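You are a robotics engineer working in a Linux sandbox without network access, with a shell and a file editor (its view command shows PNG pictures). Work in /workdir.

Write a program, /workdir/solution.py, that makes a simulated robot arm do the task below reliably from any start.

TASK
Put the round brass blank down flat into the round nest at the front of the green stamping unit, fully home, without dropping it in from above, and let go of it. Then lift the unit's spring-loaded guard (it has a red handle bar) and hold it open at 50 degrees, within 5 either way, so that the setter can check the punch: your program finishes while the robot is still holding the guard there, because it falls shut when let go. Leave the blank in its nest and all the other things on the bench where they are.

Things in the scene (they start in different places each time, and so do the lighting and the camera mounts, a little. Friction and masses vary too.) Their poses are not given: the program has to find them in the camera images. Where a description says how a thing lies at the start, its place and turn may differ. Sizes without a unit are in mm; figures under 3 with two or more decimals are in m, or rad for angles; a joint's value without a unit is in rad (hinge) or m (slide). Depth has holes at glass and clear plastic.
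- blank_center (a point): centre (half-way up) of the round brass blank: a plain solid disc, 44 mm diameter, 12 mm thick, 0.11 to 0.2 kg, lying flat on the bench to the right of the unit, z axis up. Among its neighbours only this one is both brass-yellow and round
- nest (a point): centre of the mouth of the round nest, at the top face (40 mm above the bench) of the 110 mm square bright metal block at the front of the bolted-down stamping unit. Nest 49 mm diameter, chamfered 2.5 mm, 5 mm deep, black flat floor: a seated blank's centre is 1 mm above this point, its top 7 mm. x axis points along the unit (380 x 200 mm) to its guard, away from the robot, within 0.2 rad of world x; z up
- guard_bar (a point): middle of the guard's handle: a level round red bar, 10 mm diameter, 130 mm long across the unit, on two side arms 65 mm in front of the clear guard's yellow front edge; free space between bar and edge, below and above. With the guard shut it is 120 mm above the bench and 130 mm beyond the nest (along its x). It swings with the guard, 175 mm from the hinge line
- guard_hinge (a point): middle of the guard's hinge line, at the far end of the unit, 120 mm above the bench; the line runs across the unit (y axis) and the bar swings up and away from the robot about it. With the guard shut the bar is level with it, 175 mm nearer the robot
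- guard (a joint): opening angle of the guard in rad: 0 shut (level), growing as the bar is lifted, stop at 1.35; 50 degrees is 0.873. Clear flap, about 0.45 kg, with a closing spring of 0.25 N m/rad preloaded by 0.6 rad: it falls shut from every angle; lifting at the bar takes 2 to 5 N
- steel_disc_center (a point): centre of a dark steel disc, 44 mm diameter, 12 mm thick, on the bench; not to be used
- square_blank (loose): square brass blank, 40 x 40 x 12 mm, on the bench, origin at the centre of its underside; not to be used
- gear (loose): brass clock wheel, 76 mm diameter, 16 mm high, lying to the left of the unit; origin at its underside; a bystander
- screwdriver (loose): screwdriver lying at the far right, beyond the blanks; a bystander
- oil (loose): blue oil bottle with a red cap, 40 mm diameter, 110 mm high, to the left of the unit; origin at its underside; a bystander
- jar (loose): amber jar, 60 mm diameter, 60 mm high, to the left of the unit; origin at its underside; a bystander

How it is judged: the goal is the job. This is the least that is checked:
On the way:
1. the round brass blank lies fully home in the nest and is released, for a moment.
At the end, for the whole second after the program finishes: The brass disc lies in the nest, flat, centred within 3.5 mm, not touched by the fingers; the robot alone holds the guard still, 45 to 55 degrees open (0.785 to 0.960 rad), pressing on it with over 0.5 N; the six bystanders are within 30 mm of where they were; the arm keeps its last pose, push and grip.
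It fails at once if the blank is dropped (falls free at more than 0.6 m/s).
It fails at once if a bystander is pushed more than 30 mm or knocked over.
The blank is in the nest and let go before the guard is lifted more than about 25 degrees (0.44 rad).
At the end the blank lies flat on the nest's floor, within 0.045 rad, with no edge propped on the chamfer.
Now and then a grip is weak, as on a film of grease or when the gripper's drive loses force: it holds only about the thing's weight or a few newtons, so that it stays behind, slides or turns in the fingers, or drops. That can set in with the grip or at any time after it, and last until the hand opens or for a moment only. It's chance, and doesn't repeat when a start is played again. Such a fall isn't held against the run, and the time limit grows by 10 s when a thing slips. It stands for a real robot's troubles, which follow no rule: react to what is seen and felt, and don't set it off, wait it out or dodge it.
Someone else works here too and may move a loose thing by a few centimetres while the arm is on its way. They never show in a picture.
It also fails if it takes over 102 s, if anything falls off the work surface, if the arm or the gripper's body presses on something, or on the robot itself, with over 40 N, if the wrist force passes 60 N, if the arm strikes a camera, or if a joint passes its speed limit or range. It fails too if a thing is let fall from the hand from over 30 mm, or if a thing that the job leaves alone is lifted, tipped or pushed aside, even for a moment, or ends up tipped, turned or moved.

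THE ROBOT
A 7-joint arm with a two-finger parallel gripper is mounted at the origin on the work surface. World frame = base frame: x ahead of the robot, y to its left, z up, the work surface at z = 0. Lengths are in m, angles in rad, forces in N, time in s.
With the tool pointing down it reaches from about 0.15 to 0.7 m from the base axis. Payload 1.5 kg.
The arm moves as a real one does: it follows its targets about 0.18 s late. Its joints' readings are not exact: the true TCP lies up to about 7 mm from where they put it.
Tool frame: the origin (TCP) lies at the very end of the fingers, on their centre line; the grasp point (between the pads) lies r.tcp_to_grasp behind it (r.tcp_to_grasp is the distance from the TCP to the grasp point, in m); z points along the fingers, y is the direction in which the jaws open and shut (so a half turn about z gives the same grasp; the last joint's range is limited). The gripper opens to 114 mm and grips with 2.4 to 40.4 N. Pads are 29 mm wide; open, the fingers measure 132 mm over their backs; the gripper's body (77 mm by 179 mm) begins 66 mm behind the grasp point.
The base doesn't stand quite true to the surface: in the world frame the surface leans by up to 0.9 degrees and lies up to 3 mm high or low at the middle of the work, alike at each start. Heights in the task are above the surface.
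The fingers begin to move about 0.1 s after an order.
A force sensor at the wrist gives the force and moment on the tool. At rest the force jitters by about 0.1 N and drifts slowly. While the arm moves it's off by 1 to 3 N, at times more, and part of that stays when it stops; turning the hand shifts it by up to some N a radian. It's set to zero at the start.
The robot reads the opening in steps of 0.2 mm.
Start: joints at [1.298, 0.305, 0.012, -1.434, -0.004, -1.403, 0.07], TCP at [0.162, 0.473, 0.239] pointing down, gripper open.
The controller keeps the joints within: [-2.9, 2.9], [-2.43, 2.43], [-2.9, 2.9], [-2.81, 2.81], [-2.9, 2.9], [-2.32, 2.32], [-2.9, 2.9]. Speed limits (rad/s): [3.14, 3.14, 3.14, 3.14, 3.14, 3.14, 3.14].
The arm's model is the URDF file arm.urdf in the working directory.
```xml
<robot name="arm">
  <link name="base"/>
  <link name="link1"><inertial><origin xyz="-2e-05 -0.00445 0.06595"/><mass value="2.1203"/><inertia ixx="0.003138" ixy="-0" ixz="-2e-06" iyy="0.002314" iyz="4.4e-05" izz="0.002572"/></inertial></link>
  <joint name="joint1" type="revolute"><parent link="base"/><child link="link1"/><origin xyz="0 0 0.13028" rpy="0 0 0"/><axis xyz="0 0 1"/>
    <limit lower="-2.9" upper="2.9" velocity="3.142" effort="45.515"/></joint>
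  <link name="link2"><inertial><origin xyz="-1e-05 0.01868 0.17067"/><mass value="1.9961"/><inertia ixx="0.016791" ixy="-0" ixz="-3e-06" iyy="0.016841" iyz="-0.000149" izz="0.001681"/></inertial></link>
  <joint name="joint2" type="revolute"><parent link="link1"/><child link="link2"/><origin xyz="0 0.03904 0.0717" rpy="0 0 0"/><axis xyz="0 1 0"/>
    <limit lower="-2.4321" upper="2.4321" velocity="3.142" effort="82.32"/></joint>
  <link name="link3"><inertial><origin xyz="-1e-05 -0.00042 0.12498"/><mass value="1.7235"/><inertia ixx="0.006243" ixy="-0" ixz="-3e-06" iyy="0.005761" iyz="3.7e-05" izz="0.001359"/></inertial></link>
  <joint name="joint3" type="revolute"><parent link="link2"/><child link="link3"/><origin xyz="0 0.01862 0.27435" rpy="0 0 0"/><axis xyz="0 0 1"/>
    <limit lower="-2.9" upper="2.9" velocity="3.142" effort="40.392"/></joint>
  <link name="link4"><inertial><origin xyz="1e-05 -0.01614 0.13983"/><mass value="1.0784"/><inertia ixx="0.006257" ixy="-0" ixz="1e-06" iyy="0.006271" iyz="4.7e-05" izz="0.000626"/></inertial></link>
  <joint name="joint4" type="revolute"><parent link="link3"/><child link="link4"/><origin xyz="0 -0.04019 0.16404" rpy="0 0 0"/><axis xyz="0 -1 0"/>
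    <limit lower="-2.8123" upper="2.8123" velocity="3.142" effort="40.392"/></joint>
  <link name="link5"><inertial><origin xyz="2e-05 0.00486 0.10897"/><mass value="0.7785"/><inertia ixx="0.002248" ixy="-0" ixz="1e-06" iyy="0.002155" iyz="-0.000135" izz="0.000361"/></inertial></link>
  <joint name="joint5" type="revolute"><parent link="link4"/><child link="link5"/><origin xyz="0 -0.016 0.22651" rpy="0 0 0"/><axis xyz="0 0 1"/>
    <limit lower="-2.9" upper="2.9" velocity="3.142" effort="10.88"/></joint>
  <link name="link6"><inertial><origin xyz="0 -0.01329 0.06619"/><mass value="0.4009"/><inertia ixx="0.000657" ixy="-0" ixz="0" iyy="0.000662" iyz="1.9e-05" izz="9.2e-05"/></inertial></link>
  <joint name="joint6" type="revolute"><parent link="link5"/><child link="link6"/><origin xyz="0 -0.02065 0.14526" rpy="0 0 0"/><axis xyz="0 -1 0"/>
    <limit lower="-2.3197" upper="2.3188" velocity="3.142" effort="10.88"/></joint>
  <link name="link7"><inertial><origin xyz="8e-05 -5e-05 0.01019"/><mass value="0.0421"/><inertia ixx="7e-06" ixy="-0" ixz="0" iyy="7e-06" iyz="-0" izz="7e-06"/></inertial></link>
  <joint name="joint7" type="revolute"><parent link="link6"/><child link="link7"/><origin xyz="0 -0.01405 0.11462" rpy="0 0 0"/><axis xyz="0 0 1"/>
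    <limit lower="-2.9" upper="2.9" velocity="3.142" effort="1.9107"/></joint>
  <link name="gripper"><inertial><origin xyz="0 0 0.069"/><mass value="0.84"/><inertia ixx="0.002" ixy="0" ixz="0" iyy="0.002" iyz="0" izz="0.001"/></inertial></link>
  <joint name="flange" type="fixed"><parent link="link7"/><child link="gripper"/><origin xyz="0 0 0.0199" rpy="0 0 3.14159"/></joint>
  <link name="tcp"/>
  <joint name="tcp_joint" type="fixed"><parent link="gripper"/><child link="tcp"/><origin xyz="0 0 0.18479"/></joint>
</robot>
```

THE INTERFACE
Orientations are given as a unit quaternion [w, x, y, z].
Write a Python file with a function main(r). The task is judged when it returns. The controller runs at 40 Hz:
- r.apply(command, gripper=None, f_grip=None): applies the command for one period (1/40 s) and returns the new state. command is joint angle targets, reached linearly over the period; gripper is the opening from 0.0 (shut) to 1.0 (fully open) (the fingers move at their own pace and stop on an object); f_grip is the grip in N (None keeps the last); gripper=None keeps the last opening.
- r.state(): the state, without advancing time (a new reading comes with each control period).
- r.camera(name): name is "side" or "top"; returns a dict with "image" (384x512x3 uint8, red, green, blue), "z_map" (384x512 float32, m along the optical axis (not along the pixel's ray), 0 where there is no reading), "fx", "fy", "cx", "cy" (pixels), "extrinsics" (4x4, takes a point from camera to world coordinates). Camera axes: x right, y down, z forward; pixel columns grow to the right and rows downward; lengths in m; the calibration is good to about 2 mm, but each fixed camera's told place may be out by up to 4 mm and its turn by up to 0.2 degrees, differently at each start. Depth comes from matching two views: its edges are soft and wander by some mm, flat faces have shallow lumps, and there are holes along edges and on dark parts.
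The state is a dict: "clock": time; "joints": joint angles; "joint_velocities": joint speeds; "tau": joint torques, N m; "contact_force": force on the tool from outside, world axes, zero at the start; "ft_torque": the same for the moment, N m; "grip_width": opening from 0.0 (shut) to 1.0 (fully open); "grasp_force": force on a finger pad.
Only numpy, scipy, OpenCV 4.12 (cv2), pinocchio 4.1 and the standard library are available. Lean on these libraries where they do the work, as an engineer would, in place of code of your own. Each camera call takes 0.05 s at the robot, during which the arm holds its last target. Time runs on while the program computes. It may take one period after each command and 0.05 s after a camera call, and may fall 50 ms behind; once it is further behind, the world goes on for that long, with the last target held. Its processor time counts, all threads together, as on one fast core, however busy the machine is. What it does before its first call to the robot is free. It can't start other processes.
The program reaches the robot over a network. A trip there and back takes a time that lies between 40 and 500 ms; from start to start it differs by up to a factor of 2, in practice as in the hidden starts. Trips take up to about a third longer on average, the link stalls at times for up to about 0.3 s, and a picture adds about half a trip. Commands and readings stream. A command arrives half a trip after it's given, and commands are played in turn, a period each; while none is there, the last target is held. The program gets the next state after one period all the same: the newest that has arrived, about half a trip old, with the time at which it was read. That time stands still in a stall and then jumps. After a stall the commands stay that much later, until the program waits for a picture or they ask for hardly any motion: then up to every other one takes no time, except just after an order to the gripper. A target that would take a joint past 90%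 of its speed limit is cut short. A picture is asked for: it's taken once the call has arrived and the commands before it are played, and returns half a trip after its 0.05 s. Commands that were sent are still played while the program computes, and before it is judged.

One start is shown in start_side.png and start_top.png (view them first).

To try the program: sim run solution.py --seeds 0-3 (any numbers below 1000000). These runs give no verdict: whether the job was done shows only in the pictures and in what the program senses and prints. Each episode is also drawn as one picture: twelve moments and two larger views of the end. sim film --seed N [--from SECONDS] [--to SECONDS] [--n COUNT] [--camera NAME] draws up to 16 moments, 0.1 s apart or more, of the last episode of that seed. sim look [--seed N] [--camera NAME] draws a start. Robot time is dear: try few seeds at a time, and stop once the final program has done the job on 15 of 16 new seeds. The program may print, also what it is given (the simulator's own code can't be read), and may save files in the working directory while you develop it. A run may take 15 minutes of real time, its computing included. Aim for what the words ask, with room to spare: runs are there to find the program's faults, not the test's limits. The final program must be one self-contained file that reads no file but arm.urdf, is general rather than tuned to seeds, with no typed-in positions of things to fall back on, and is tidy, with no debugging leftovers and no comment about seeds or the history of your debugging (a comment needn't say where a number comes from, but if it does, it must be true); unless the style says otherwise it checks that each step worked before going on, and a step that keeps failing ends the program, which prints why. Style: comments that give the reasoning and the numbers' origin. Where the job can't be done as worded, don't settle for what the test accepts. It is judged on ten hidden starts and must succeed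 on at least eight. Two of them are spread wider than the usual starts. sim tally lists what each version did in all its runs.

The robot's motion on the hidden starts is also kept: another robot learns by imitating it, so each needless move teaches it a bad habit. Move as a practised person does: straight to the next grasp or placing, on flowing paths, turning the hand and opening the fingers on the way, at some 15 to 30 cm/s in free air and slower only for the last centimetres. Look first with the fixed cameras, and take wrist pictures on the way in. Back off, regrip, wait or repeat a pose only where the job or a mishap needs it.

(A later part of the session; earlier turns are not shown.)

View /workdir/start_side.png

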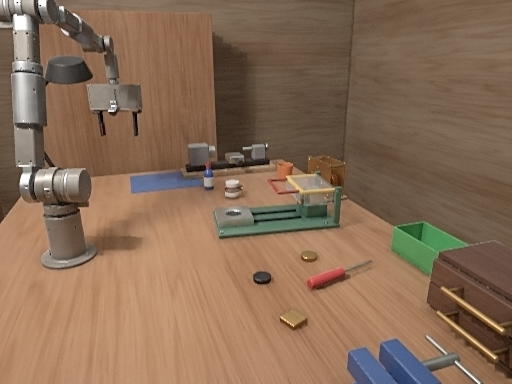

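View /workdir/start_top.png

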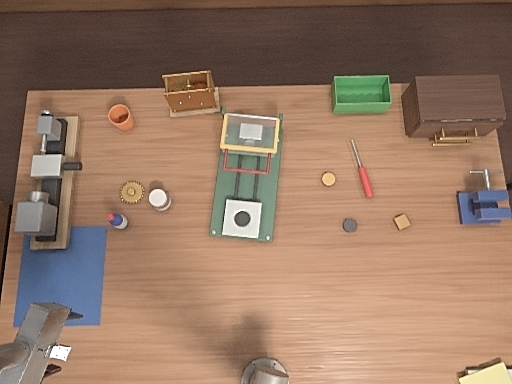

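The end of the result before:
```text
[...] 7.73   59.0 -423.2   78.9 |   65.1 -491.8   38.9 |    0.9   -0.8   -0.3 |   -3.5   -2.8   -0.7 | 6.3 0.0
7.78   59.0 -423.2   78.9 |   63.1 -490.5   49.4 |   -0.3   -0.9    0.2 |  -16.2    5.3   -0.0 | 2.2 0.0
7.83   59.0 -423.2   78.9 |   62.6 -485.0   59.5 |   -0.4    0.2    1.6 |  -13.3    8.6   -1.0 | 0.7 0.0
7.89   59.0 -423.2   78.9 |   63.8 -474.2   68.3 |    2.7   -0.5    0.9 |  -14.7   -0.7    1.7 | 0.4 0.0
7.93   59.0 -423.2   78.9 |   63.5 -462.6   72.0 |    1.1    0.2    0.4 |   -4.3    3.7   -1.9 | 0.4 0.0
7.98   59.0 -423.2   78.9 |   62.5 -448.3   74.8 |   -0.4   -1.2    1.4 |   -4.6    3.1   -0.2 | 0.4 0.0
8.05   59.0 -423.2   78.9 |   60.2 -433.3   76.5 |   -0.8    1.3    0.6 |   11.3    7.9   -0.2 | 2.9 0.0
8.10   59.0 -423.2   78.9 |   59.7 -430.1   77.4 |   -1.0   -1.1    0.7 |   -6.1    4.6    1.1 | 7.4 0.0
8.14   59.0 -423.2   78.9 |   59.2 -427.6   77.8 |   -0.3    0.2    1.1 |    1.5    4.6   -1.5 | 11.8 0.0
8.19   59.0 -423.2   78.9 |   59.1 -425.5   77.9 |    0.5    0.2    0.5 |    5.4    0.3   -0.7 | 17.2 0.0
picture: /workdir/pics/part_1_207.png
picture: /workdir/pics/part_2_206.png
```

```bash
cd /workdir && sim run dev/rec.py --seeds 206-207 | grep -v -e drawn -e printed; sim run solution.py --seeds 208-215
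```

```text
seed 206: ran (27.45 s, 0.27 s of it while the program computed)
  peaks (forces smoothed over 0.04 s; joint_speed as a share of its limit): {'wrist_N': 11.25, 'joint_speed': 0.32}; upsets: ['blank was moved 22 mm at 4.2 s']
      0.8 survey [ 494.7 -283.3    0. ] unit [447.3 -29.3   0. ] -0.07 1
      5.5 measure_hand [ 4.   1.8 -1.1]
      7.2 pick [ 0.2 -0.   6.9] yaw -0.05 w 42.5 F 30.0
    mishap: the blank slipped out of the fingers
     10.7 measure_hand [ 3.5  1.4 -0.8]
     12.3 pick [ 0.2 -0.   6.8] yaw -0.05 w 42.5 F 30.0
    mishap: the blank slipped out of the fingers
     15.9 measure_hand [ 4.1  2.1 -1.1]
     17.5 pick [ 0.8 -0.   6.8] yaw -0.05 w 42.5 F 30.0
     19.8 measure_hand [1.9 1.3 0.5]
     21.0 seat True [ 0.1 -0.   1.4] gf 30.0
     23.7 blank_is_seated True [ 0.3 -1.4] F [ 0.6 -0.  -0.1] w 9.6
     25.8 lift_guard kin 51.6 F [-5.  -1.5 -0.5] w 9.6 15.0
    done: blank in the nest, guard held at 51.0 degrees
    rec 33862
seed 207: ran (18.51 s)
  peaks (forces smoothed over 0.04 s; joint_speed as a share of its limit): {'wrist_N': 5.38, 'joint_speed': 0.43}; upsets: ['blank was moved 16 mm at 3.8 s']
      0.8 survey [ 340.2 -324.7    0. ] unit [414.3 112.9   0. ] 0.03 1
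      5.5 measure_hand [ 2.7  5.6 -0.5]
      7.1 pick [ 0.1 -0.   6.7] yaw 0.05 w 42.7 F 30.0
     10.2 measure_hand [-3.3  6.5 -0.6]
     12.0 seat True [ 1.1  0.5 -0.8] gf 30.0
     14.7 blank_is_seated True [ 0.2 -2.2] F [-1.   0.1  0.5] w 9.6
     16.9 lift_guard kin 51.8 F [-5.7 -1.4 -0.4] w 9.6 15.0
    done: blank in the nest, guard held at 51.0 degrees
    rec 92308
2 run
seed 208: ran (18.67 s, 0.17 s of it while the program computed)
  peaks (forces smoothed over 0.04 s; joint_speed as a share of its limit): {'wrist_N': 6.76, 'joint_speed': 0.32}
  printed:
    done: blank in the nest, guard held at 51.0 degrees
seed 209: ran (16.52 s, 0.05 s of it while the program computed)
  peaks (forces smoothed over 0.04 s; joint_speed as a share of its limit): {'wrist_N': 5.6, 'joint_speed': 0.27}
  printed:
    done: blank in the nest, guard held at 49.5 degrees
seed 210: ran (17.37 s, 0.05 s of it while the program computed)
  peaks (forces smoothed over 0.04 s; joint_speed as a share of its limit): {'wrist_N': 6.2, 'joint_speed': 0.36}; upsets: ['blank was moved 23 mm at 4.0 s']
  printed:
    done: blank in the nest, guard held at 50.5 degrees
seed 211: ran (17.22 s, 0.06 s of it while the program computed)
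  peaks (forces smoothed over 0.04 s; joint_speed as a share of its limit): {'wrist_N': 6.24, 'joint_speed': 0.4}; upsets: ['blank was moved 22 mm at 3.8 s']
  printed:
    done: blank in the nest, guard held at 51.5 degrees
seed 212: ran (22.34 s, 0.16 s of it while the program computed)
  peaks (forces smoothed over 0.04 s; joint_speed as a share of its limit): {'wrist_N': 5.5, 'joint_speed': 0.37}
  printed:
    mishap: the blank slipped out of the fingers
    done: blank in the nest, guard held at 51.0 degrees
seed 213: ran (18.71 s, 0.17 s of it while the program computed)
  peaks (forces smoothed over 0.04 s; joint_speed as a share of its limit): {'wrist_N': 5.65, 'joint_speed': 0.39}
  printed:
    done: blank in the nest, guard held at 50.0 degrees
seed 214: ran (16.84 s, 0.17 s of it while the program computed)
  peaks (forces smoothed over 0.04 s; joint_speed as a share of its limit): {'wrist_N': 5.3, 'joint_speed': 0.45}; upsets: ['blank was moved 24 mm at 3.6 s']
  printed:
    done: blank in the nest, guard held at 50.5 degrees
seed 215: ran (20.82 s, 0.33 s of it while the program computed)
  peaks (forces smoothed over 0.04 s; joint_speed as a share of its limit): {'wrist_N': 6.35, 'joint_speed': 0.37}; upsets: ['blank was moved 25 mm at 4.3 s']
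  printed:
    things have moved: lining up again
    things have moved: lining up again
    done: blank in the nest, guard held at 50.5 degrees
seed 208 drawn, picture: /workdir/pics/film_100_208.png
seed 209 drawn, picture: /workdir/pics/film_100_209.png
seed 210 drawn, picture: /workdir/pics/film_100_210.png
seed 211 drawn, picture: /workdir/pics/film_100_211.png
seed 212 drawn, picture: /workdir/pics/film_100_212.png
seed 213 drawn, picture: /workdir/pics/film_100_213.png
seed 214 drawn, picture: /workdir/pics/film_100_214.png
seed 215 drawn, picture: /workdir/pics/film_100_215.png
8 run
```

```bash
cd /workdir && python3 dev/tr.py 33862 7.1 8.1 2 | cut -c1-55,78-; echo; python3 dev/tr.py 33862 12.2 13.2 2| cut -c1-55,78-; echo;  python3 dev/tr.py 33862 17.4 18.4 3| cut -c1-55,78-
```

View /workdir/pics/film_100_215.png

```text
7.12   47.8 -232.1    7.6 |   49.1 -232.3    7.9 |    00.3   -7.0    0.2 | 42.5 30.0
7.17   47.8 -232.1    7.6 |   49.0 -232.3    7.9 |    04.2   -2.8    0.4 | 42.5 30.0
7.19   47.8 -232.1    7.7 |   49.0 -232.3    7.9 |    03.7   -3.5    1.3 | 42.5 30.0 carry
7.22   47.8 -232.1    8.0 |   49.0 -232.3    7.9 |    05.4   -4.7    0.2 | 42.5 30.0
7.27   47.8 -232.1    9.6 |   49.0 -232.3    7.9 |    05.1   -6.4    0.6 | 42.5 30.0
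7.30   47.8 -232.1   13.2 |   48.9 -232.3    7.9 |    01.0   -6.4    0.6 | 42.7 16.8
7.35   47.8 -232.1   18.7 |   48.7 -232.3    7.9 |    01.8   -5.1   -1.4 | 43.4 5.7
7.41   47.8 -232.1   26.2 |   48.5 -232.4    7.8 |    00.6   -7.1    0.6 | 43.4 4.9
7.46   47.8 -231.9   35.7 |   48.4 -232.4    7.7 |    00.1   -3.6   -0.0 | 43.4 4.8
7.51   47.4 -230.2   47.1 |   48.3 -232.3    7.7 |    00.9   -4.3   -0.3 | 43.4 4.8
7.58   46.3 -225.4   59.2 |   48.1 -232.4    7.6 |    01.3   -5.4    0.4 | 43.4 4.8
7.61   44.3 -216.5   69.5 |   47.9 -232.3    7.6 |    02.2   -5.2    0.2 | 43.4 4.8
7.67   41.6 -204.5   76.0 |   46.6 -231.9    7.6 |    02.7   -8.8   -0.1 | 43.4 4.8
7.72   38.6 -191.1   78.7 |   44.9 -231.0    8.4 |   -00.1   -2.4   -0.2 | 43.4 4.8
7.75   35.5 -177.5   79.1 |   43.9 -230.6    9.7 |   -00.3   -2.7   -0.7 | 43.1 4.8
7.81   32.5 -163.8   79.1 |   42.9 -230.2   15.6 |    00.7    2.1   -0.8 | 32.9 0.0
7.83   32.5 -163.8   79.1 |   42.8 -230.2   19.1 |    01.5    3.3    0.0 | 27.3 0.0 recover_blank
7.86   32.5 -163.8   79.1 |   43.0 -230.3   23.1 |   -00.6    2.4    0.1 | 21.7 0.0
7.89   32.5 -163.8   79.1 |   43.5 -230.5   28.9 |    01.4    2.8    0.5 | 14.1 0.0
7.94   32.5 -163.8   79.1 |   43.9 -230.6   38.8 |    11.8   -5.5   -0.5 | 5.1 0.0
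8.01   32.5 -163.8   79.1 |   41.0 -228.1   52.6 |   -30.3    7.7    0.0 | 1.3 0.0
8.07   32.5 -163.8   79.1 |   41.2 -219.3   65.0 |   -01.0   -5.9   -0.9 | 0.4 0.0

12.21   41.8 -231.0    7.3 |   41.9 -231.1    7.7 |   - 2.5    1.9   -0.8 | 50.5 0.0
12.25   41.8 -231.0    7.3 |   41.9 -231.1    7.6 |   - 0.3    2.5    0.8 | 46.0 0.0
12.30   41.8 -231.0    7.3 |   42.3 -231.2    7.5 |   - 0.9    1.9   -0.4 | 42.5 30.0
12.35   41.8 -231.0    7.3 |   42.3 -231.2    7.5 |   - 2.4    0.3    0.3 | 42.5 30.0
12.38   41.8 -231.0    7.4 |   42.3 -231.2    7.5 |   - 2.0    3.1   -1.7 | 42.5 30.0 carry
12.40   41.8 -231.0    7.7 |   42.3 -231.2    7.5 |     4.8    1.8   -0.8 | 42.5 30.0
12.45   41.8 -231.0    9.3 |   42.3 -231.2    7.5 |   - 2.6    1.8    1.4 | 42.5 30.0
12.48   41.8 -231.0   12.9 |   42.3 -231.2    7.5 |   - 3.5    1.4   -1.0 | 42.9 12.6
12.56   41.8 -231.0   18.4 |   42.3 -231.2    7.5 |   - 4.7    1.1   -1.3 | 43.6 3.6
12.60   41.8 -231.0   25.9 |   42.3 -231.2    7.5 |   - 3.7    2.0   -0.5 | 43.6 3.4
12.65   41.7 -230.7   35.4 |   42.3 -231.2    7.5 |   - 2.2   -0.2   -0.7 | 43.6 3.3
12.71   41.4 -229.0   46.8 |   42.3 -231.2    7.4 |     1.4   -1.5   -1.3 | 43.6 3.3
12.76   40.4 -224.2   58.9 |   42.2 -231.2    7.4 |     0.5   -5.2   -1.1 | 43.6 3.3
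12.81   38.7 -215.3   69.2 |   41.9 -231.1    7.4 |   --1.5   -5.0   -0.1 | 43.6 3.3
12.84   36.3 -203.2   75.6 |   41.5 -230.9    7.4 |    -1.1   -8.0   -1.7 | 43.6 3.3
12.89   33.7 -189.8   78.4 |   40.4 -230.4    7.4 |   --3.6   -7.5   -1.2 | 43.6 3.3
12.94   31.0 -176.0   78.8 |   38.4 -229.4    8.4 |   - 0.9    0.5   -2.7 | 43.6 3.3
12.99   28.2 -162.3   78.8 |   37.0 -228.8   12.3 |     2.5    2.0   -0.2 | 39.6 0.0
13.02   28.2 -162.3   78.8 |   36.6 -228.8   15.4 |     0.7    3.6    2.0 | 34.0 0.0 recover_blank
13.03   28.2 -162.3   78.8 |   36.6 -228.8   17.8 |   - 0.2    3.4   -1.4 | 30.2 0.0
13.08   28.2 -162.3   78.8 |   37.1 -229.1   26.3 |   --1.4    2.3    0.3 | 19.0 0.0
13.12   28.2 -162.3   78.8 |   38.1 -229.4   34.4 |    -2.4   -6.6   -0.6 | 9.6 0.0
13.18   28.2 -162.3   78.8 |   36.8 -229.0   44.9 |    14.8    1.0   -1.8 | 3.4 0.0

17.43   34.7 -230.2    7.6 |   35.5 -231.0    7.8 |     4.4    0.5   -0.2 | 42.5 30.0
17.51   34.7 -230.2    7.7 |   35.5 -231.0    7.8 |     4.2    2.5   -0.4 | 42.5 30.0 carry
17.58   34.7 -230.2    9.6 |   35.5 -231.0    7.8 |     2.9   -0.0   -0.4 | 42.5 30.0
17.66   34.7 -230.2   15.7 |   35.5 -231.0    7.8 |     1.9   -2.1   -0.8 | 42.5 30.0
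17.73   34.7 -230.2   26.2 |   35.4 -230.9    7.8 |     0.7   -1.8   -0.6 | 42.5 30.0
17.82   34.6 -229.3   41.2 |   35.2 -230.9    7.8 |    -0.8   -4.9    0.5 | 42.5 30.0
17.89   33.5 -223.4   59.2 |   34.9 -230.8    7.8 |    -1.3   -5.2   -1.1 | 42.5 30.0
17.95   31.0 -208.7   73.3 |   34.4 -230.4    7.8 |    -2.2  -11.5   -0.6 | 42.5 30.0
18.04   27.6 -188.8   78.7 |   31.6 -228.9    8.3 |   - 0.3   -2.7    0.2 | 42.5 30.0
18.11   24.1 -168.1   79.1 |   28.1 -227.2   12.5 |   - 1.8    4.3   -1.3 | 42.5 30.0
18.13   20.6 -147.4   79.1 |   27.7 -227.0   15.4 |   - 6.7   16.0   -0.5 | 42.5 30.0
18.23   17.1 -126.7   79.1 |   31.5 -228.8   32.6 |    -9.0  -19.7    0.8 | 42.5 30.0
18.32   13.6 -106.0   79.1 |   28.7 -226.8   50.1 |    20.5    5.9    1.2 | 42.5 30.0
18.39   10.0  -85.3   79.1 |   27.9 -216.9   64.2 |   -17.5   10.8    1.0 | 42.5 30.0
```

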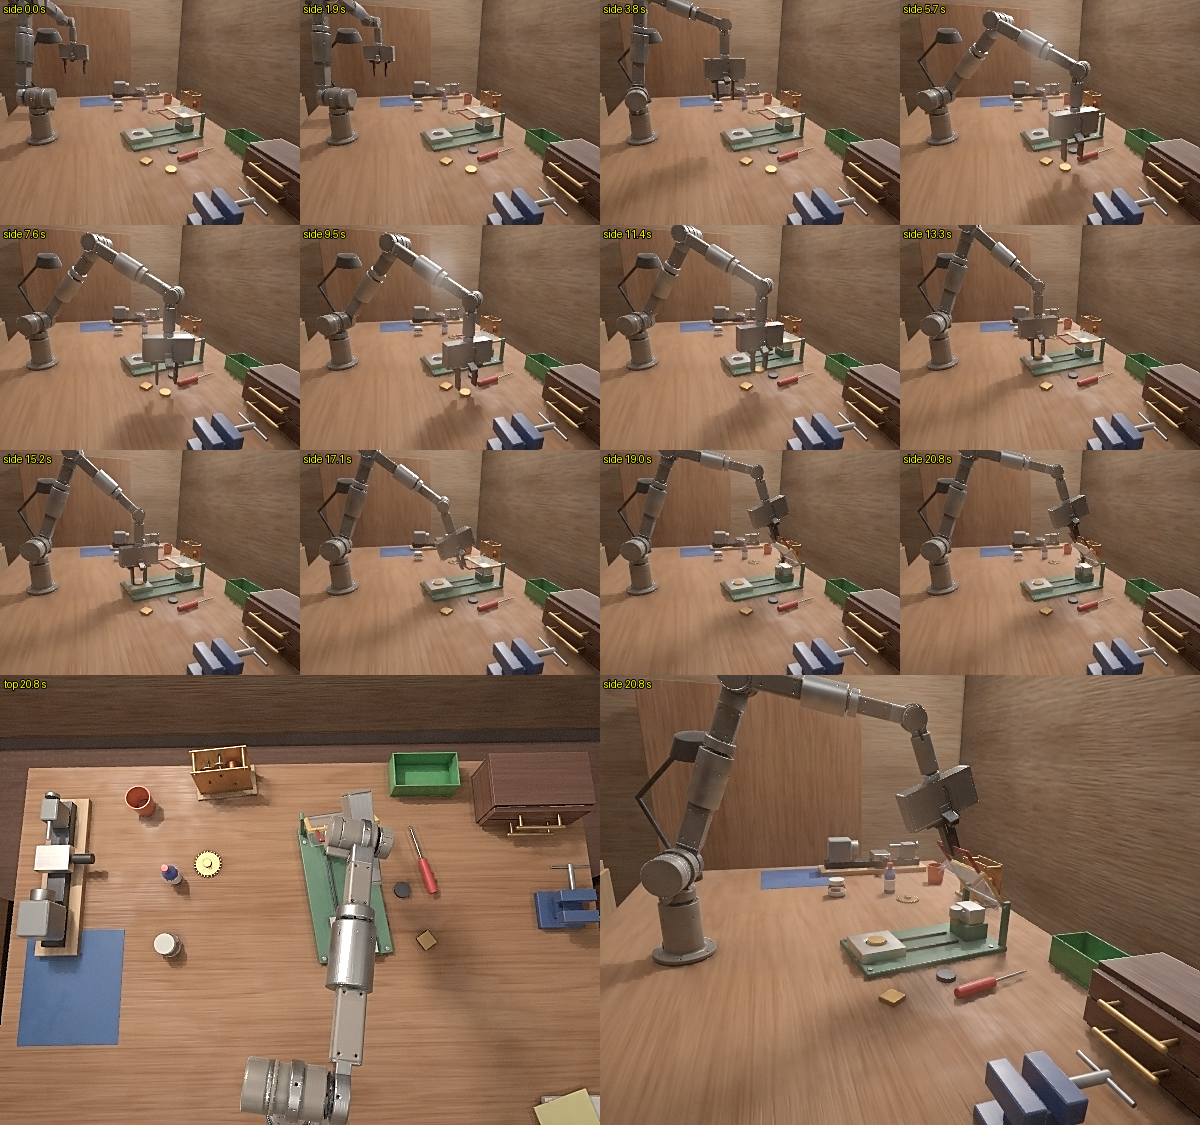

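```bash
cd /workdir && sim run dev/rec.py --seeds 215 | grep -v -e drawn -e printed
```

```text
seed 215: ran (18.13 s, 0.07 s of it while the program computed)
  peaks (forces smoothed over 0.04 s; joint_speed as a share of its limit): {'wrist_N': 6.66, 'joint_speed': 0.37}; upsets: ['blank was moved 25 mm at 4.3 s']
      0.9 survey [ 497.4 -402.9    0. ] unit [ 439.9 -126.     0. ] 0.14 1
      5.9 measure_hand [3.5 3.8 2.6]
      7.6 pick [ 0.1 -0.   6.8] yaw 0.15 w 42.7 F 30.0
     10.0 measure_hand [1.  3.7 2.8]
     11.5 seat True [ 0.3 -0.2 -0.6] gf 30.0
     14.3 blank_is_seated True [-1.5 -5.6] F [-1.1 -0.1 -1.5] w 9.6
     16.5 lift_guard kin 51.9 F [-2.3  0.4 -4.8] w 9.6 15.0
    done: blank in the nest, guard held at 50.5 degrees
    rec 79116
1 run
```

```bash
cd /workdir && cat > dev/c8.py <<'E'
import pickle,cv2,numpy as np,sys,glob
sys.dont_write_bytecode=True;sys.path.insert(0,'/workdir')
import solution as S
from scipy.spatial import cKDTree
np.set_printoptions(precision=0,suppress=True,linewidth=200)
def load(f):
    d=pickle.load(open(f,'rb'));P=d['pics']
    class R:
        i=0
        def state(s):return P[min(s.i,1)][2]
        def camera(s,n):s.i+=1;return P[s.i-1][1]
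    j=S.Job(R());j.survey();return d,j
if __name__=='__main__':
  for f in sorted(glob.glob('data/r_*.pkl')):
    d,j=load(f);P=d['pics']
    pk=[i for n,i in d['marks'] if n=='pick'][0];ca=[i for n,i in d['marks'] if n=='carry']
    j.side=S.View(P[2][1],j.side.plane);j.blank=j.track_blank()
    if j.blank is None:print(f,'none');continue
    below=j.side.points[...,2]<.035;pts=j.side.raised(below)
    l=pts-j.blank.pos;r=np.hypot(l[:,0],l[:,1])
    ph=(r>.030)&(r<.055)&(cKDTree(j.clutter[:,:2]).query(pts[:,:2])[0]>.015)
    print(f[7:12],'top',np.round(S.grasp_yaw(j.blank,j.clutter,j.heading),3).tolist(),'both',np.round(S.grasp_yaw(j.blank,np.vstack([j.clutter,pts]),j.heading),3).tolist(),ph.sum(),(l[ph][::max(1,ph.sum()//4)]*1e3).round().tolist())
E
python3 dev/c8.py
```

```text
01271 top [-0.1, 0.051] both [-0.2, 0.021] 10 [[38.0, 16.0, 34.0], [4.0, 31.0, 9.0], [13.0, 27.0, 10.0], [21.0, 31.0, 6.0], [26.0, 19.0, 7.0]]
05530 top [-0.15, 0.046] both [-0.15, 0.02] 5 [[5.0, 32.0, 6.0], [6.0, 30.0, 7.0], [20.0, 25.0, 7.0], [23.0, 26.0, 6.0], [25.0, 25.0, 6.0]]
06823 top [0.15, 0.078] both [-0.05, 0.028] 9 [[15.0, 36.0, 6.0], [20.0, 35.0, 6.0], [20.0, 25.0, 8.0], [26.0, 24.0, 7.0], [28.0, 18.0, 8.0]]
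17090 top [-0.15, 0.07] both [-0.15, 0.059] 2 [[-3.0, 33.0, 6.0], [20.0, 26.0, 6.0]]
20831 top [-0.2, 0.099] both [-0.2, 0.034] 3 [[-3.0, 30.0, 7.0], [4.0, 30.0, 6.0], [22.0, 23.0, 7.0]]
24381 top [0.0, 1.0] both [0.0, 1.0] 2 [[19.0, 23.0, 7.0], [23.0, 20.0, 6.0]]
33862 top [-0.05, 0.073] both [-0.05, 0.053] 2 [[-1.0, 35.0, 6.0], [16.0, 29.0, 6.0]]
34455 top [-0.2, 1.0] both [-0.2, 0.031] 5 [[4.0, 32.0, 6.0], [6.0, 31.0, 6.0], [14.0, 28.0, 6.0], [-2.0, 31.0, 6.0], [19.0, 24.0, 6.0]]
39219 top [-0.1, 0.117] both [-0.1, 0.074] 0 []
45904 top [0.1, 0.035] both [0.1, 0.028] 5 [[5.0, 35.0, 6.0], [9.0, 30.0, 8.0], [11.0, 28.0, 9.0], [-6.0, 31.0, 8.0], [-4.0, 30.0, 8.0]]
55584 top [-0.05, 0.08] both [-0.05, 0.031] 4 [[-10.0, 39.0, 33.0], [7.0, 35.0, 6.0], [15.0, 26.0, 9.0], [27.0, 21.0, 7.0]]
68370 top [0.0, 0.041] both [0.0, 0.032] 4 [[13.0, 34.0, 31.0], [10.0, 37.0, 27.0], [26.0, 19.0, 6.0], [27.0, 15.0, 6.0]]
72177 top [-0.05, 0.045] both [-0.05, 0.042] 1 [[20.0, 25.0, 7.0]]
73264 top [-0.15, 0.085] both [-0.15, 0.034] 3 [[-24.0, 30.0, 27.0], [-21.0, 37.0, 20.0], [1.0, 30.0, 6.0]]
75425 top [0.05, 0.063] both [0.05, 0.031] 4 [[15.0, 27.0, 7.0], [17.0, 26.0, 7.0], [25.0, 22.0, 6.0], [28.0, 13.0, 6.0]]
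76932 top [0.1, 0.058] both [0.1, 0.032] 5 [[-20.0, 33.0, 15.0], [-23.0, 21.0, 24.0], [-17.0, 42.0, 6.0], [-16.0, 38.0, 8.0], [-2.0, 30.0, 6.0]]
79116 top [0.15, 0.04] both [0.15, 0.029] 3 [[20.0, 23.0, 7.0], [-11.0, 28.0, 6.0], [27.0, 15.0, 6.0]]
83883 top [-1.1, 0.035] both [-1.25, 0.017] 5 [[-53.0, 12.0, 30.0], [-47.0, 23.0, 23.0], [20.0, 23.0, 7.0], [-10.0, 29.0, 6.0], [24.0, 20.0, 6.0]]
92133 top [0.05, 0.072] both [0.05, 0.02] 14 [[-6.0, 51.0, 29.0], [-20.0, 33.0, 28.0], [12.0, 36.0, 8.0], [-0.0, 33.0, 8.0], [20.0, 28.0, 8.0]]
92169 top [-0.05, 0.088] both [-0.05, 0.035] 3 [[-1.0, 34.0, 6.0], [1.0, 32.0, 7.0], [24.0, 22.0, 6.0]]
92308 top [0.05, 1.0] both [0.05, 0.035] 3 [[-5.0, 33.0, 7.0], [-3.0, 32.0, 7.0], [-10.0, 32.0, 6.0]]
96421 top [-0.2, 0.094] both [-0.2, 0.035] 3 [[-0.0, 32.0, 6.0], [21.0, 25.0, 6.0], [25.0, 18.0, 6.0]]
```

```bash
cd /workdir && cat > dev/c9.py <<'E'
import sys;sys.path.insert(0,'/workdir/dev');sys.dont_write_bytecode=True
from c8 import *
from scipy import ndimage
for f in sorted(glob.glob('data/r_*.pkl')):
    d,j=load(f);P=d['pics']
    j.side=v=S.View(P[2][1],j.side.plane);j.blank=j.track_blank()
    span=ndimage.maximum_filter(v.depth,3)-ndimage.minimum_filter(np.where(v.valid,v.depth,np.inf),3)
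    c=j.clutter;lo=c[(c[:,0]>.2)&(c[:,0]<.6)&(c[:,1]<j.unit.pos[1]-.15)&(c[:,1]>-.48)&(c[:,2]<.016)]
    out=[]
    for th in(9,.02,.016,.013):
        pts=v.raised((v.points[...,2]<.035)&(span<th))
        l=pts-j.blank.pos;r=np.hypot(l[:,0],l[:,1])
        ph=(r>.030)&(r<.06)&(cKDTree(j.clutter[:,:2]).query(pts[:,:2])[0]>.015)
        cover=(cKDTree(pts[:,:2]).query(lo[:,:2])[0]<.005).mean()
        y,room=S.grasp_yaw(j.blank,np.vstack([j.clutter,pts]),j.heading)
        out.append('%2d cov %.2f yaw %5.2f %3.0f'%(ph.sum(),cover,y,room*1e3))
    print(f[7:12],'%5.2f'%S.grasp_yaw(j.blank,j.clutter,j.heading)[0],' | '.join(out))
E
python3 dev/c9.py
```

```text
01271 -0.10 10 cov 0.98 yaw -0.20  21 |  0 cov 0.74 yaw -0.10  48 |  0 cov 0.62 yaw -0.10  48 |  0 cov 0.48 yaw -0.10  48
05530 -0.15  5 cov 0.99 yaw -0.15  20 |  0 cov 0.93 yaw -0.15  46 |  0 cov 0.90 yaw -0.15  46 |  0 cov 0.78 yaw -0.15  46
06823  0.15  9 cov 1.00 yaw -0.05  28 |  0 cov 0.85 yaw  0.15  78 |  0 cov 0.81 yaw  0.15  78 |  0 cov 0.72 yaw  0.15  78
17090 -0.15  2 cov 0.82 yaw -0.15  59 |  0 cov 0.63 yaw -0.15  67 |  0 cov 0.54 yaw -0.15  68 |  0 cov 0.51 yaw -0.15  68
20831 -0.20  3 cov 0.98 yaw -0.20  34 |  0 cov 0.68 yaw -0.20  95 |  0 cov 0.59 yaw -0.20  95 |  0 cov 0.51 yaw -0.20  95
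24381  0.00  2 cov 0.04 yaw  0.00 1000 |  0 cov 0.03 yaw  0.00 1000 |  0 cov 0.03 yaw  0.00 1000 |  0 cov 0.02 yaw  0.00 1000
33862 -0.05  3 cov 0.73 yaw -0.05  53 |  0 cov 0.65 yaw -0.05  70 |  0 cov 0.58 yaw -0.05  71 |  0 cov 0.52 yaw -0.05  71
34455 -0.20  6 cov 0.69 yaw -0.20  31 |  0 cov 0.49 yaw -0.20 1000 |  0 cov 0.37 yaw -0.20 1000 |  0 cov 0.22 yaw -0.20 1000
39219 -0.10  1 cov 0.98 yaw -0.10  74 |  0 cov 0.75 yaw -0.10 117 |  0 cov 0.67 yaw -0.10 117 |  0 cov 0.49 yaw -0.10 117
45904  0.10  5 cov 1.00 yaw  0.10  28 |  0 cov 0.85 yaw  0.10  35 |  0 cov 0.77 yaw  0.10  35 |  0 cov 0.62 yaw  0.10  35
55584 -0.05  5 cov 0.96 yaw -0.05  31 |  0 cov 0.88 yaw -0.05  80 |  0 cov 0.84 yaw -0.05  80 |  0 cov 0.71 yaw -0.05  80
68370  0.00  4 cov 0.72 yaw  0.00  32 |  0 cov 0.49 yaw  0.00  41 |  0 cov 0.43 yaw  0.00  41 |  0 cov 0.40 yaw  0.00  41
72177 -0.05  1 cov 1.00 yaw -0.05  42 |  0 cov 0.87 yaw -0.05  45 |  0 cov 0.80 yaw -0.05  45 |  0 cov 0.76 yaw -0.05  45
73264 -0.15  5 cov 0.67 yaw -0.15  34 |  0 cov 0.52 yaw -0.15  84 |  0 cov 0.48 yaw -0.15  85 |  0 cov 0.38 yaw -0.15  85
75425  0.05  4 cov 1.00 yaw  0.05  31 |  0 cov 0.98 yaw  0.05  61 |  0 cov 0.94 yaw  0.05  61 |  0 cov 0.84 yaw  0.05  61
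76932  0.10  5 cov 0.54 yaw  0.10  32 |  0 cov 0.46 yaw  0.10  56 |  0 cov 0.44 yaw  0.10  56 |  0 cov 0.42 yaw  0.10  56
79116  0.15  3 cov 0.95 yaw  0.15  29 |  0 cov 0.74 yaw  0.15  39 |  0 cov 0.70 yaw  0.15  39 |  0 cov 0.58 yaw  0.15  39
83883 -1.10  6 cov 0.79 yaw -1.25  17 |  0 cov 0.64 yaw -1.25  32 |  0 cov 0.49 yaw -1.25  32 |  0 cov 0.39 yaw -1.25  32
92133  0.05 15 cov 0.99 yaw  0.05  20 |  0 cov 0.97 yaw  0.05  70 |  0 cov 0.95 yaw  0.05  70 |  0 cov 0.90 yaw  0.05  70
92169 -0.05  3 cov 0.80 yaw -0.05  35 |  0 cov 0.65 yaw -0.05  86 |  0 cov 0.57 yaw -0.05  86 |  0 cov 0.29 yaw -0.05  87
92308  0.05  3 cov 1.00 yaw  0.05  35 |  0 cov 0.72 yaw  0.05 1000 |  0 cov 0.64 yaw  0.05 1000 |  0 cov 0.50 yaw  0.05 1000
96421 -0.20  5 cov 0.95 yaw -0.20  35 |  0 cov 0.85 yaw -0.20  92 |  0 cov 0.84 yaw -0.20  94 |  0 cov 0.79 yaw -0.20  94
```

```bash
cd /workdir && python3 - <<'E'
import sys;sys.dont_write_bytecode=True
s=open('solution.py').read()
def rep(a,b):
    global s
    assert s.count(a)==1,a
    s=s.replace(a,b)
rep('''    def project(self, points):
''','''    def on_surfaces(self):
        """Mask that leaves out the false points which a soft edge trails along the line of sight.
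        Over 3 x 3 pixels the depth of a level face spans about 10 mm; that of such a trail over 20."""
        nearest = ndimage.minimum_filter(np.where(self.valid, self.depth, np.inf), 3)
        return ndimage.maximum_filter(self.depth, 3) - nearest < 0.020

    def project(self, points):
''')
rep("self.side.raised(below)]))","self.side.raised(below & self.side.on_surfaces())]))")
open('solution.py','w').write(s)
print([ (i+1,len(l)) for i,l in enumerate(s.split('\n')) if len(l)>120])
sys.path.insert(0,'dev')
from c8 import *
from scipy import ndimage
import time
for f in sorted(glob.glob('data/r_*.pkl'))[:5]:
    d,j=load(f);v=j.side
    span=ndimage.maximum_filter(v.depth,3)-ndimage.minimum_filter(np.where(v.valid,v.depth,np.inf),3)
    x,y,z=np.moveaxis(v.points,-1,0);m=v.valid&(abs(z)<.003)&(x>.3)&(x<.55)&(y>-.45)&(y<-.15)
    t=time.process_time();v.on_surfaces();print(np.percentile(span[m],[10,50,90])*1e3,time.process_time()-t)
E
```

```text
[]
[ 8. 10. 14.] 0.010255711999999972
[ 7. 10. 13.] 0.007385970999999936
[ 8. 10. 14.] 0.008399674000000079
[ 7. 10. 13.] 0.007197960000000059
[ 7.  9. 13.] 0.007087371999999981
```

```bash
cd /workdir && sim run solution.py --seeds 300-307 | grep -v printed:
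```

```text
seed 300: ran (18.04 s, 0.17 s of it while the program computed)
  peaks (forces smoothed over 0.04 s; joint_speed as a share of its limit): {'wrist_N': 6.96, 'joint_speed': 0.32}; upsets: ['blank was moved 15 mm at 4.4 s']
    done: blank in the nest, guard held at 51.0 degrees
seed 301: ran (15.57 s, 0.14 s of it while the program computed)
  peaks (forces smoothed over 0.04 s; joint_speed as a share of its limit): {'wrist_N': 15.32, 'joint_speed': 0.34}; upsets: ['blank was moved 23 mm at 3.4 s']
    done: blank in the nest, guard held at 49.5 degrees
seed 302: ran (18.6 s, 0.14 s of it while the program computed)
  peaks (forces smoothed over 0.04 s; joint_speed as a share of its limit): {'wrist_N': 6.38, 'joint_speed': 0.35}; upsets: ['blank was moved 35 mm at 4.4 s']
    done: blank in the nest, guard held at 51.5 degrees
seed 303: ran (18.72 s, 0.14 s of it while the program computed)
  peaks (forces smoothed over 0.04 s; joint_speed as a share of its limit): {'wrist_N': 6.0, 'joint_speed': 0.34}
    done: blank in the nest, guard held at 50.5 degrees
seed 304: ran (18.21 s, 0.16 s of it while the program computed)
  peaks (forces smoothed over 0.04 s; joint_speed as a share of its limit): {'wrist_N': 6.26, 'joint_speed': 0.39}
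    done: blank in the nest, guard held at 50.5 degrees
seed 305: ran (18.47 s, 0.12 s of it while the program computed)
  peaks (forces smoothed over 0.04 s; joint_speed as a share of its limit): {'wrist_N': 9.0, 'joint_speed': 0.4}; upsets: ['blank was moved 32 mm at 3.8 s']
    done: blank in the nest, guard held at 51.0 degrees
seed 306: ran (17.81 s, 0.21 s of it while the program computed)
  peaks (forces smoothed over 0.04 s; joint_speed as a share of its limit): {'wrist_N': 6.31, 'joint_speed': 0.41}; upsets: ['blank was moved 31 mm at 3.5 s']
    things have moved: lining up again
    done: blank in the nest, guard held at 51.0 degrees
seed 307: ran (17.17 s, 0.16 s of it while the program computed)
  peaks (forces smoothed over 0.04 s; joint_speed as a share of its limit): {'wrist_N': 5.81, 'joint_speed': 0.35}
    done: blank in the nest, guard held at 50.0 degrees
seed 300 drawn, picture: /workdir/pics/film_109_300.png
seed 301 drawn, picture: /workdir/pics/film_109_301.png
seed 302 drawn, picture: /workdir/pics/film_109_302.png
seed 303 drawn, picture: /workdir/pics/film_109_303.png
seed 304 drawn, picture: /workdir/pics/film_109_304.png
seed 305 drawn, picture: /workdir/pics/film_109_305.png
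seed 306 drawn, picture: /workdir/pics/film_109_306.png
seed 307 drawn, picture: /workdir/pics/film_109_307.png
8 run
```

```bash
cd /workdir && sim run solution.py --seeds 308-315 | grep -v printed:
```

```text
seed 308: ran (21.93 s, 0.23 s of it while the program computed)
  peaks (forces smoothed over 0.04 s; joint_speed as a share of its limit): {'wrist_N': 5.12, 'joint_speed': 0.37}; upsets: ['blank was moved 21 mm at 3.5 s']
    mishap: the blank slipped out of the fingers
    done: blank in the nest, guard held at 51.5 degrees
seed 309: ran (17.42 s, 0.16 s of it while the program computed)
  peaks (forces smoothed over 0.04 s; joint_speed as a share of its limit): {'wrist_N': 10.3, 'joint_speed': 0.38}
    done: blank in the nest, guard held at 50.5 degrees
seed 310: ran (19.21 s, 0.15 s of it while the program computed)
  peaks (forces smoothed over 0.04 s; joint_speed as a share of its limit): {'wrist_N': 7.52, 'joint_speed': 0.37}
    done: blank in the nest, guard held at 51.0 degrees
seed 311: ran (17.52 s, 0.2 s of it while the program computed)
  peaks (forces smoothed over 0.04 s; joint_speed as a share of its limit): {'wrist_N': 5.81, 'joint_speed': 0.34}
    done: blank in the nest, guard held at 50.5 degrees
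seed 312: ran (18.78 s, 0.23 s of it while the program computed)
  peaks (forces smoothed over 0.04 s; joint_speed as a share of its limit): {'wrist_N': 6.37, 'joint_speed': 0.36}; upsets: ['blank was moved 31 mm at 4.2 s']
    things have moved: lining up again
    done: blank in the nest, guard held at 51.0 degrees
seed 313: ran (17.01 s, 0.16 s of it while the program computed)
  peaks (forces smoothed over 0.04 s; joint_speed as a share of its limit): {'wrist_N': 6.38, 'joint_speed': 0.36}; upsets: ['blank was moved 16 mm at 3.4 s']
    done: blank in the nest, guard held at 52.0 degrees
seed 314: ran (16.36 s, 0.13 s of it while the program computed)
  peaks (forces smoothed over 0.04 s; joint_speed as a share of its limit): {'wrist_N': 7.14, 'joint_speed': 0.35}; upsets: ['blank was moved 18 mm at 3.6 s']
    done: blank in the nest, guard held at 51.0 degrees
seed 315: ran (17.92 s, 0.16 s of it while the program computed)
  peaks (forces smoothed over 0.04 s; joint_speed as a share of its limit): {'wrist_N': 8.26, 'joint_speed': 0.3}
    done: blank in the nest, guard held at 50.5 degrees
seed 308 drawn, picture: /workdir/pics/film_117_308.png
seed 309 drawn, picture: /workdir/pics/film_117_309.png
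seed 310 drawn, picture: /workdir/pics/film_117_310.png
seed 311 drawn, picture: /workdir/pics/film_117_311.png
seed 312 drawn, picture: /workdir/pics/film_117_312.png
seed 313 drawn, picture: /workdir/pics/film_117_313.png
seed 314 drawn, picture: /workdir/pics/film_117_314.png
seed 315 drawn, picture: /workdir/pics/film_117_315.png
8 run
```

```bash
cd /workdir && python3 - <<'E'
import cv2,glob,numpy as np
ims=[]
for s in range(300,316):
    im=cv2.imread(glob.glob('pics/film_*_%d.png'%s)[-1])
    c=im[675+90:675+345,600+175:600+435]
    c=cv2.resize(c,None,fx=1.6,fy=1.6,interpolation=cv2.INTER_CUBIC);cv2.putText(c,str(s),(5,20),0,.7,(0,255,255),2);ims.append(c)
cv2.imwrite('pics/ends.png',np.vstack([np.hstack(ims[i:i+4]) for i in range(0,16,4)]))
E
sim tally | tail -8; rm -rf __pycache__
```

View /workdir/pics/ends.png

```text
version 13, dev/f4.py: 1 runs, on seeds 30; peak wrist force 6 N, highest fall 0 mm, largest shift of a thing to be left alone 0 mm
version 14, dev/f1.py: 1 runs, on seeds 33; peak wrist force 24 N, highest fall 5 mm, largest shift of a thing to be left alone 0 mm
version 15, dev/f2.py: 1 runs, on seeds 31; peak wrist force 7 N, highest fall 2 mm, largest shift of a thing to be left alone 0 mm
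version 16, dev/f3.py: 1 runs, on seeds 29; peak wrist force 15 N, highest fall 1 mm, largest shift of a thing to be left alone 0 mm
version 17, dev/f4.py: 1 runs, on seeds 32; peak wrist force 8 N, highest fall 1 mm, largest shift of a thing to be left alone 0 mm
version 18, solution.py: 10 runs, on seeds 100-109; peak wrist force 12 N, highest fall 0 mm, largest shift of a thing to be left alone 0 mm
version 19, solution.py: 16 runs, on seeds 200-215; peak wrist force 11 N, highest fall 0 mm, largest shift of a thing to be left alone 0 mm
version 20, solution.py as it stands: 16 runs, on seeds 300-315; peak wrist force 15 N, highest fall 0 mm, largest shift of a thing to be left alone 0 mm
```

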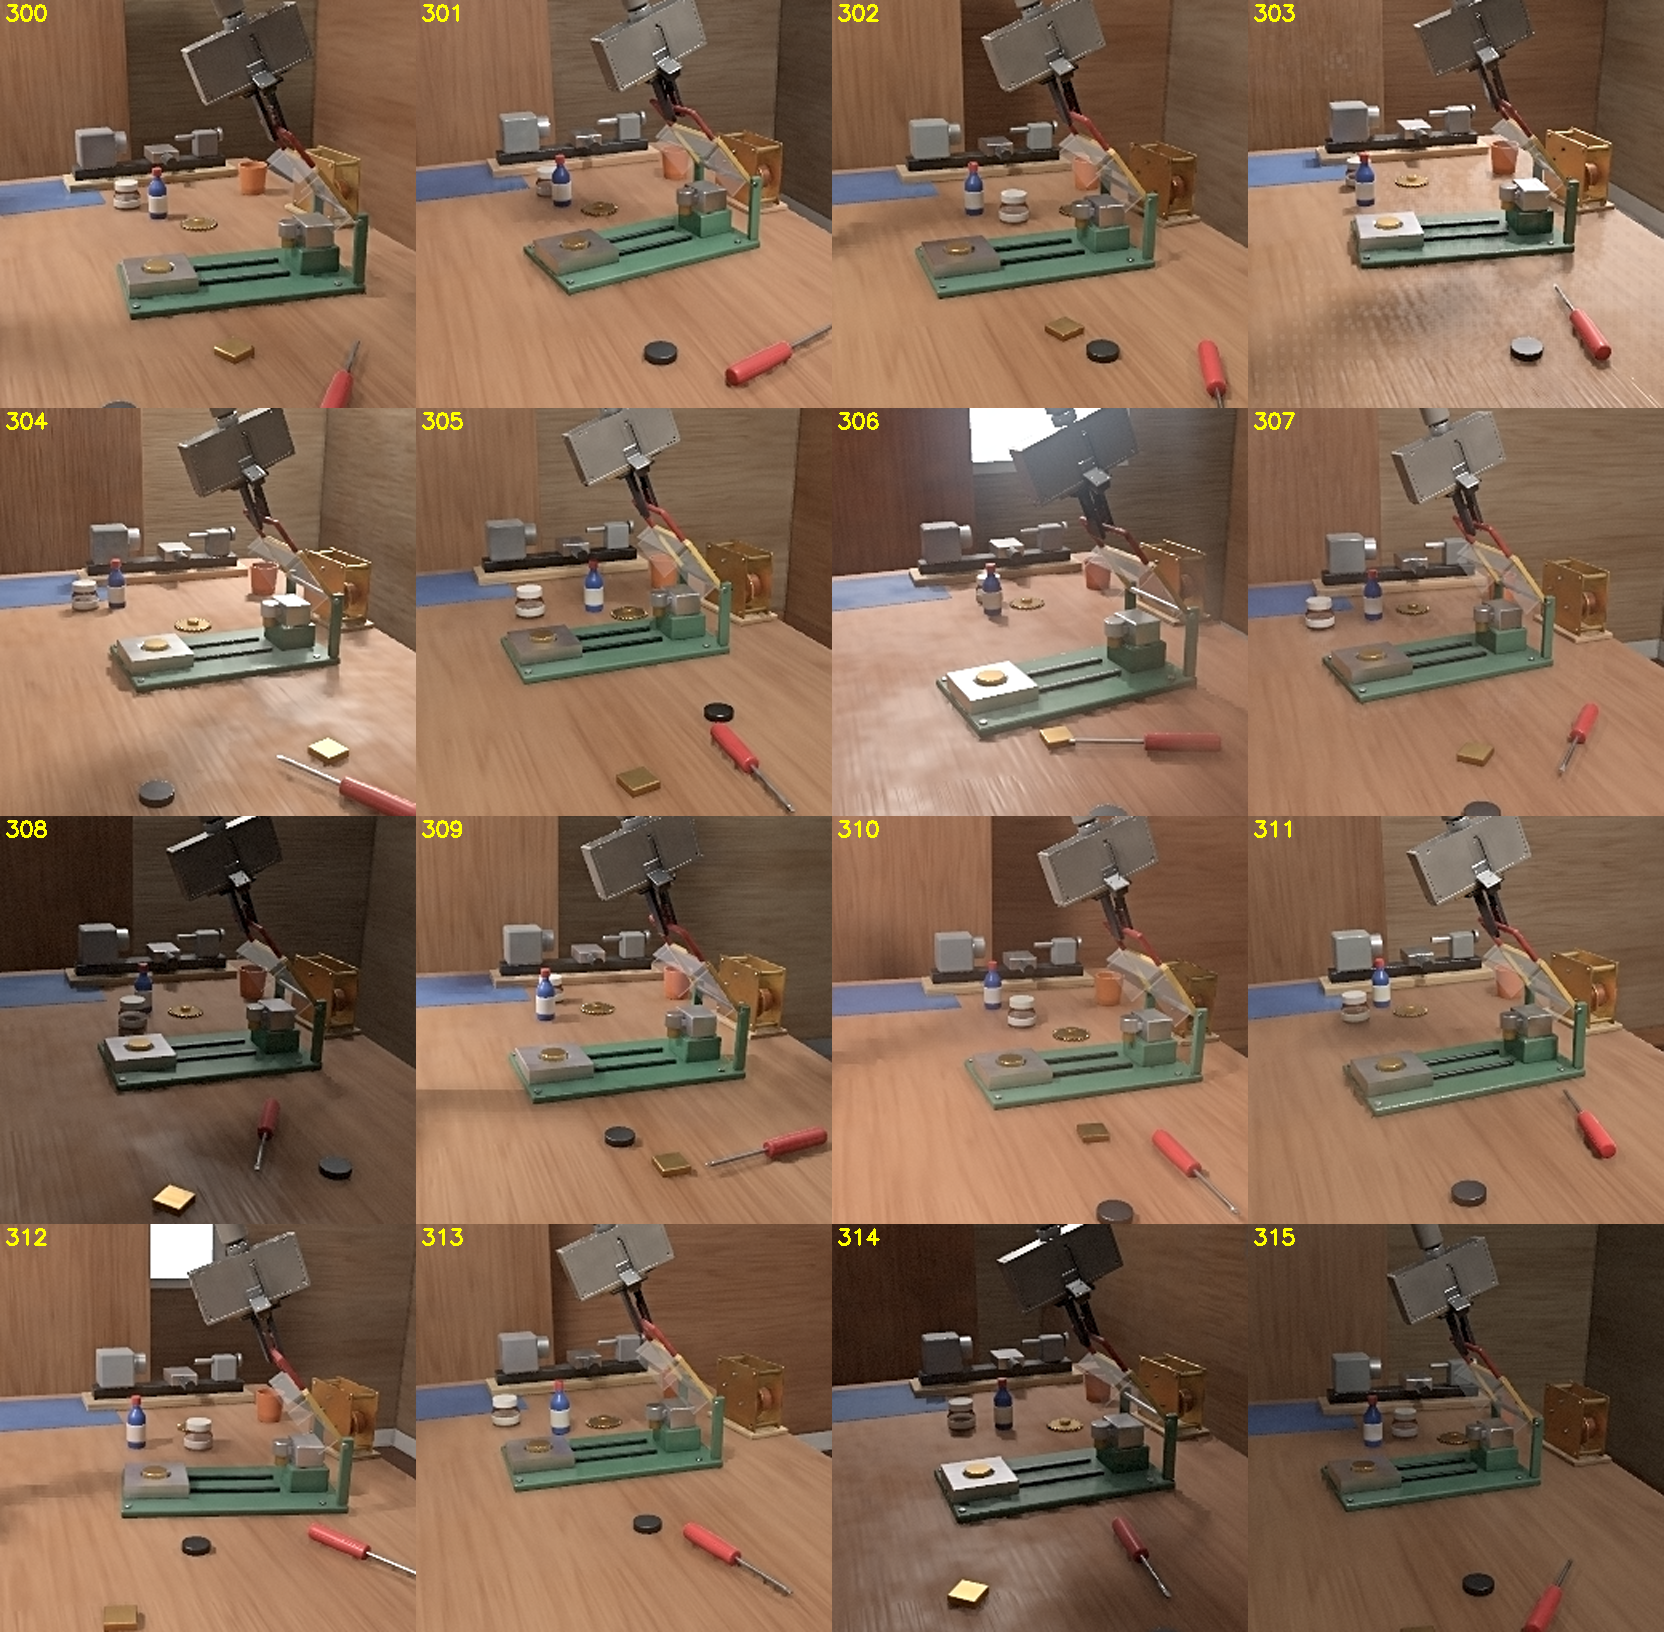

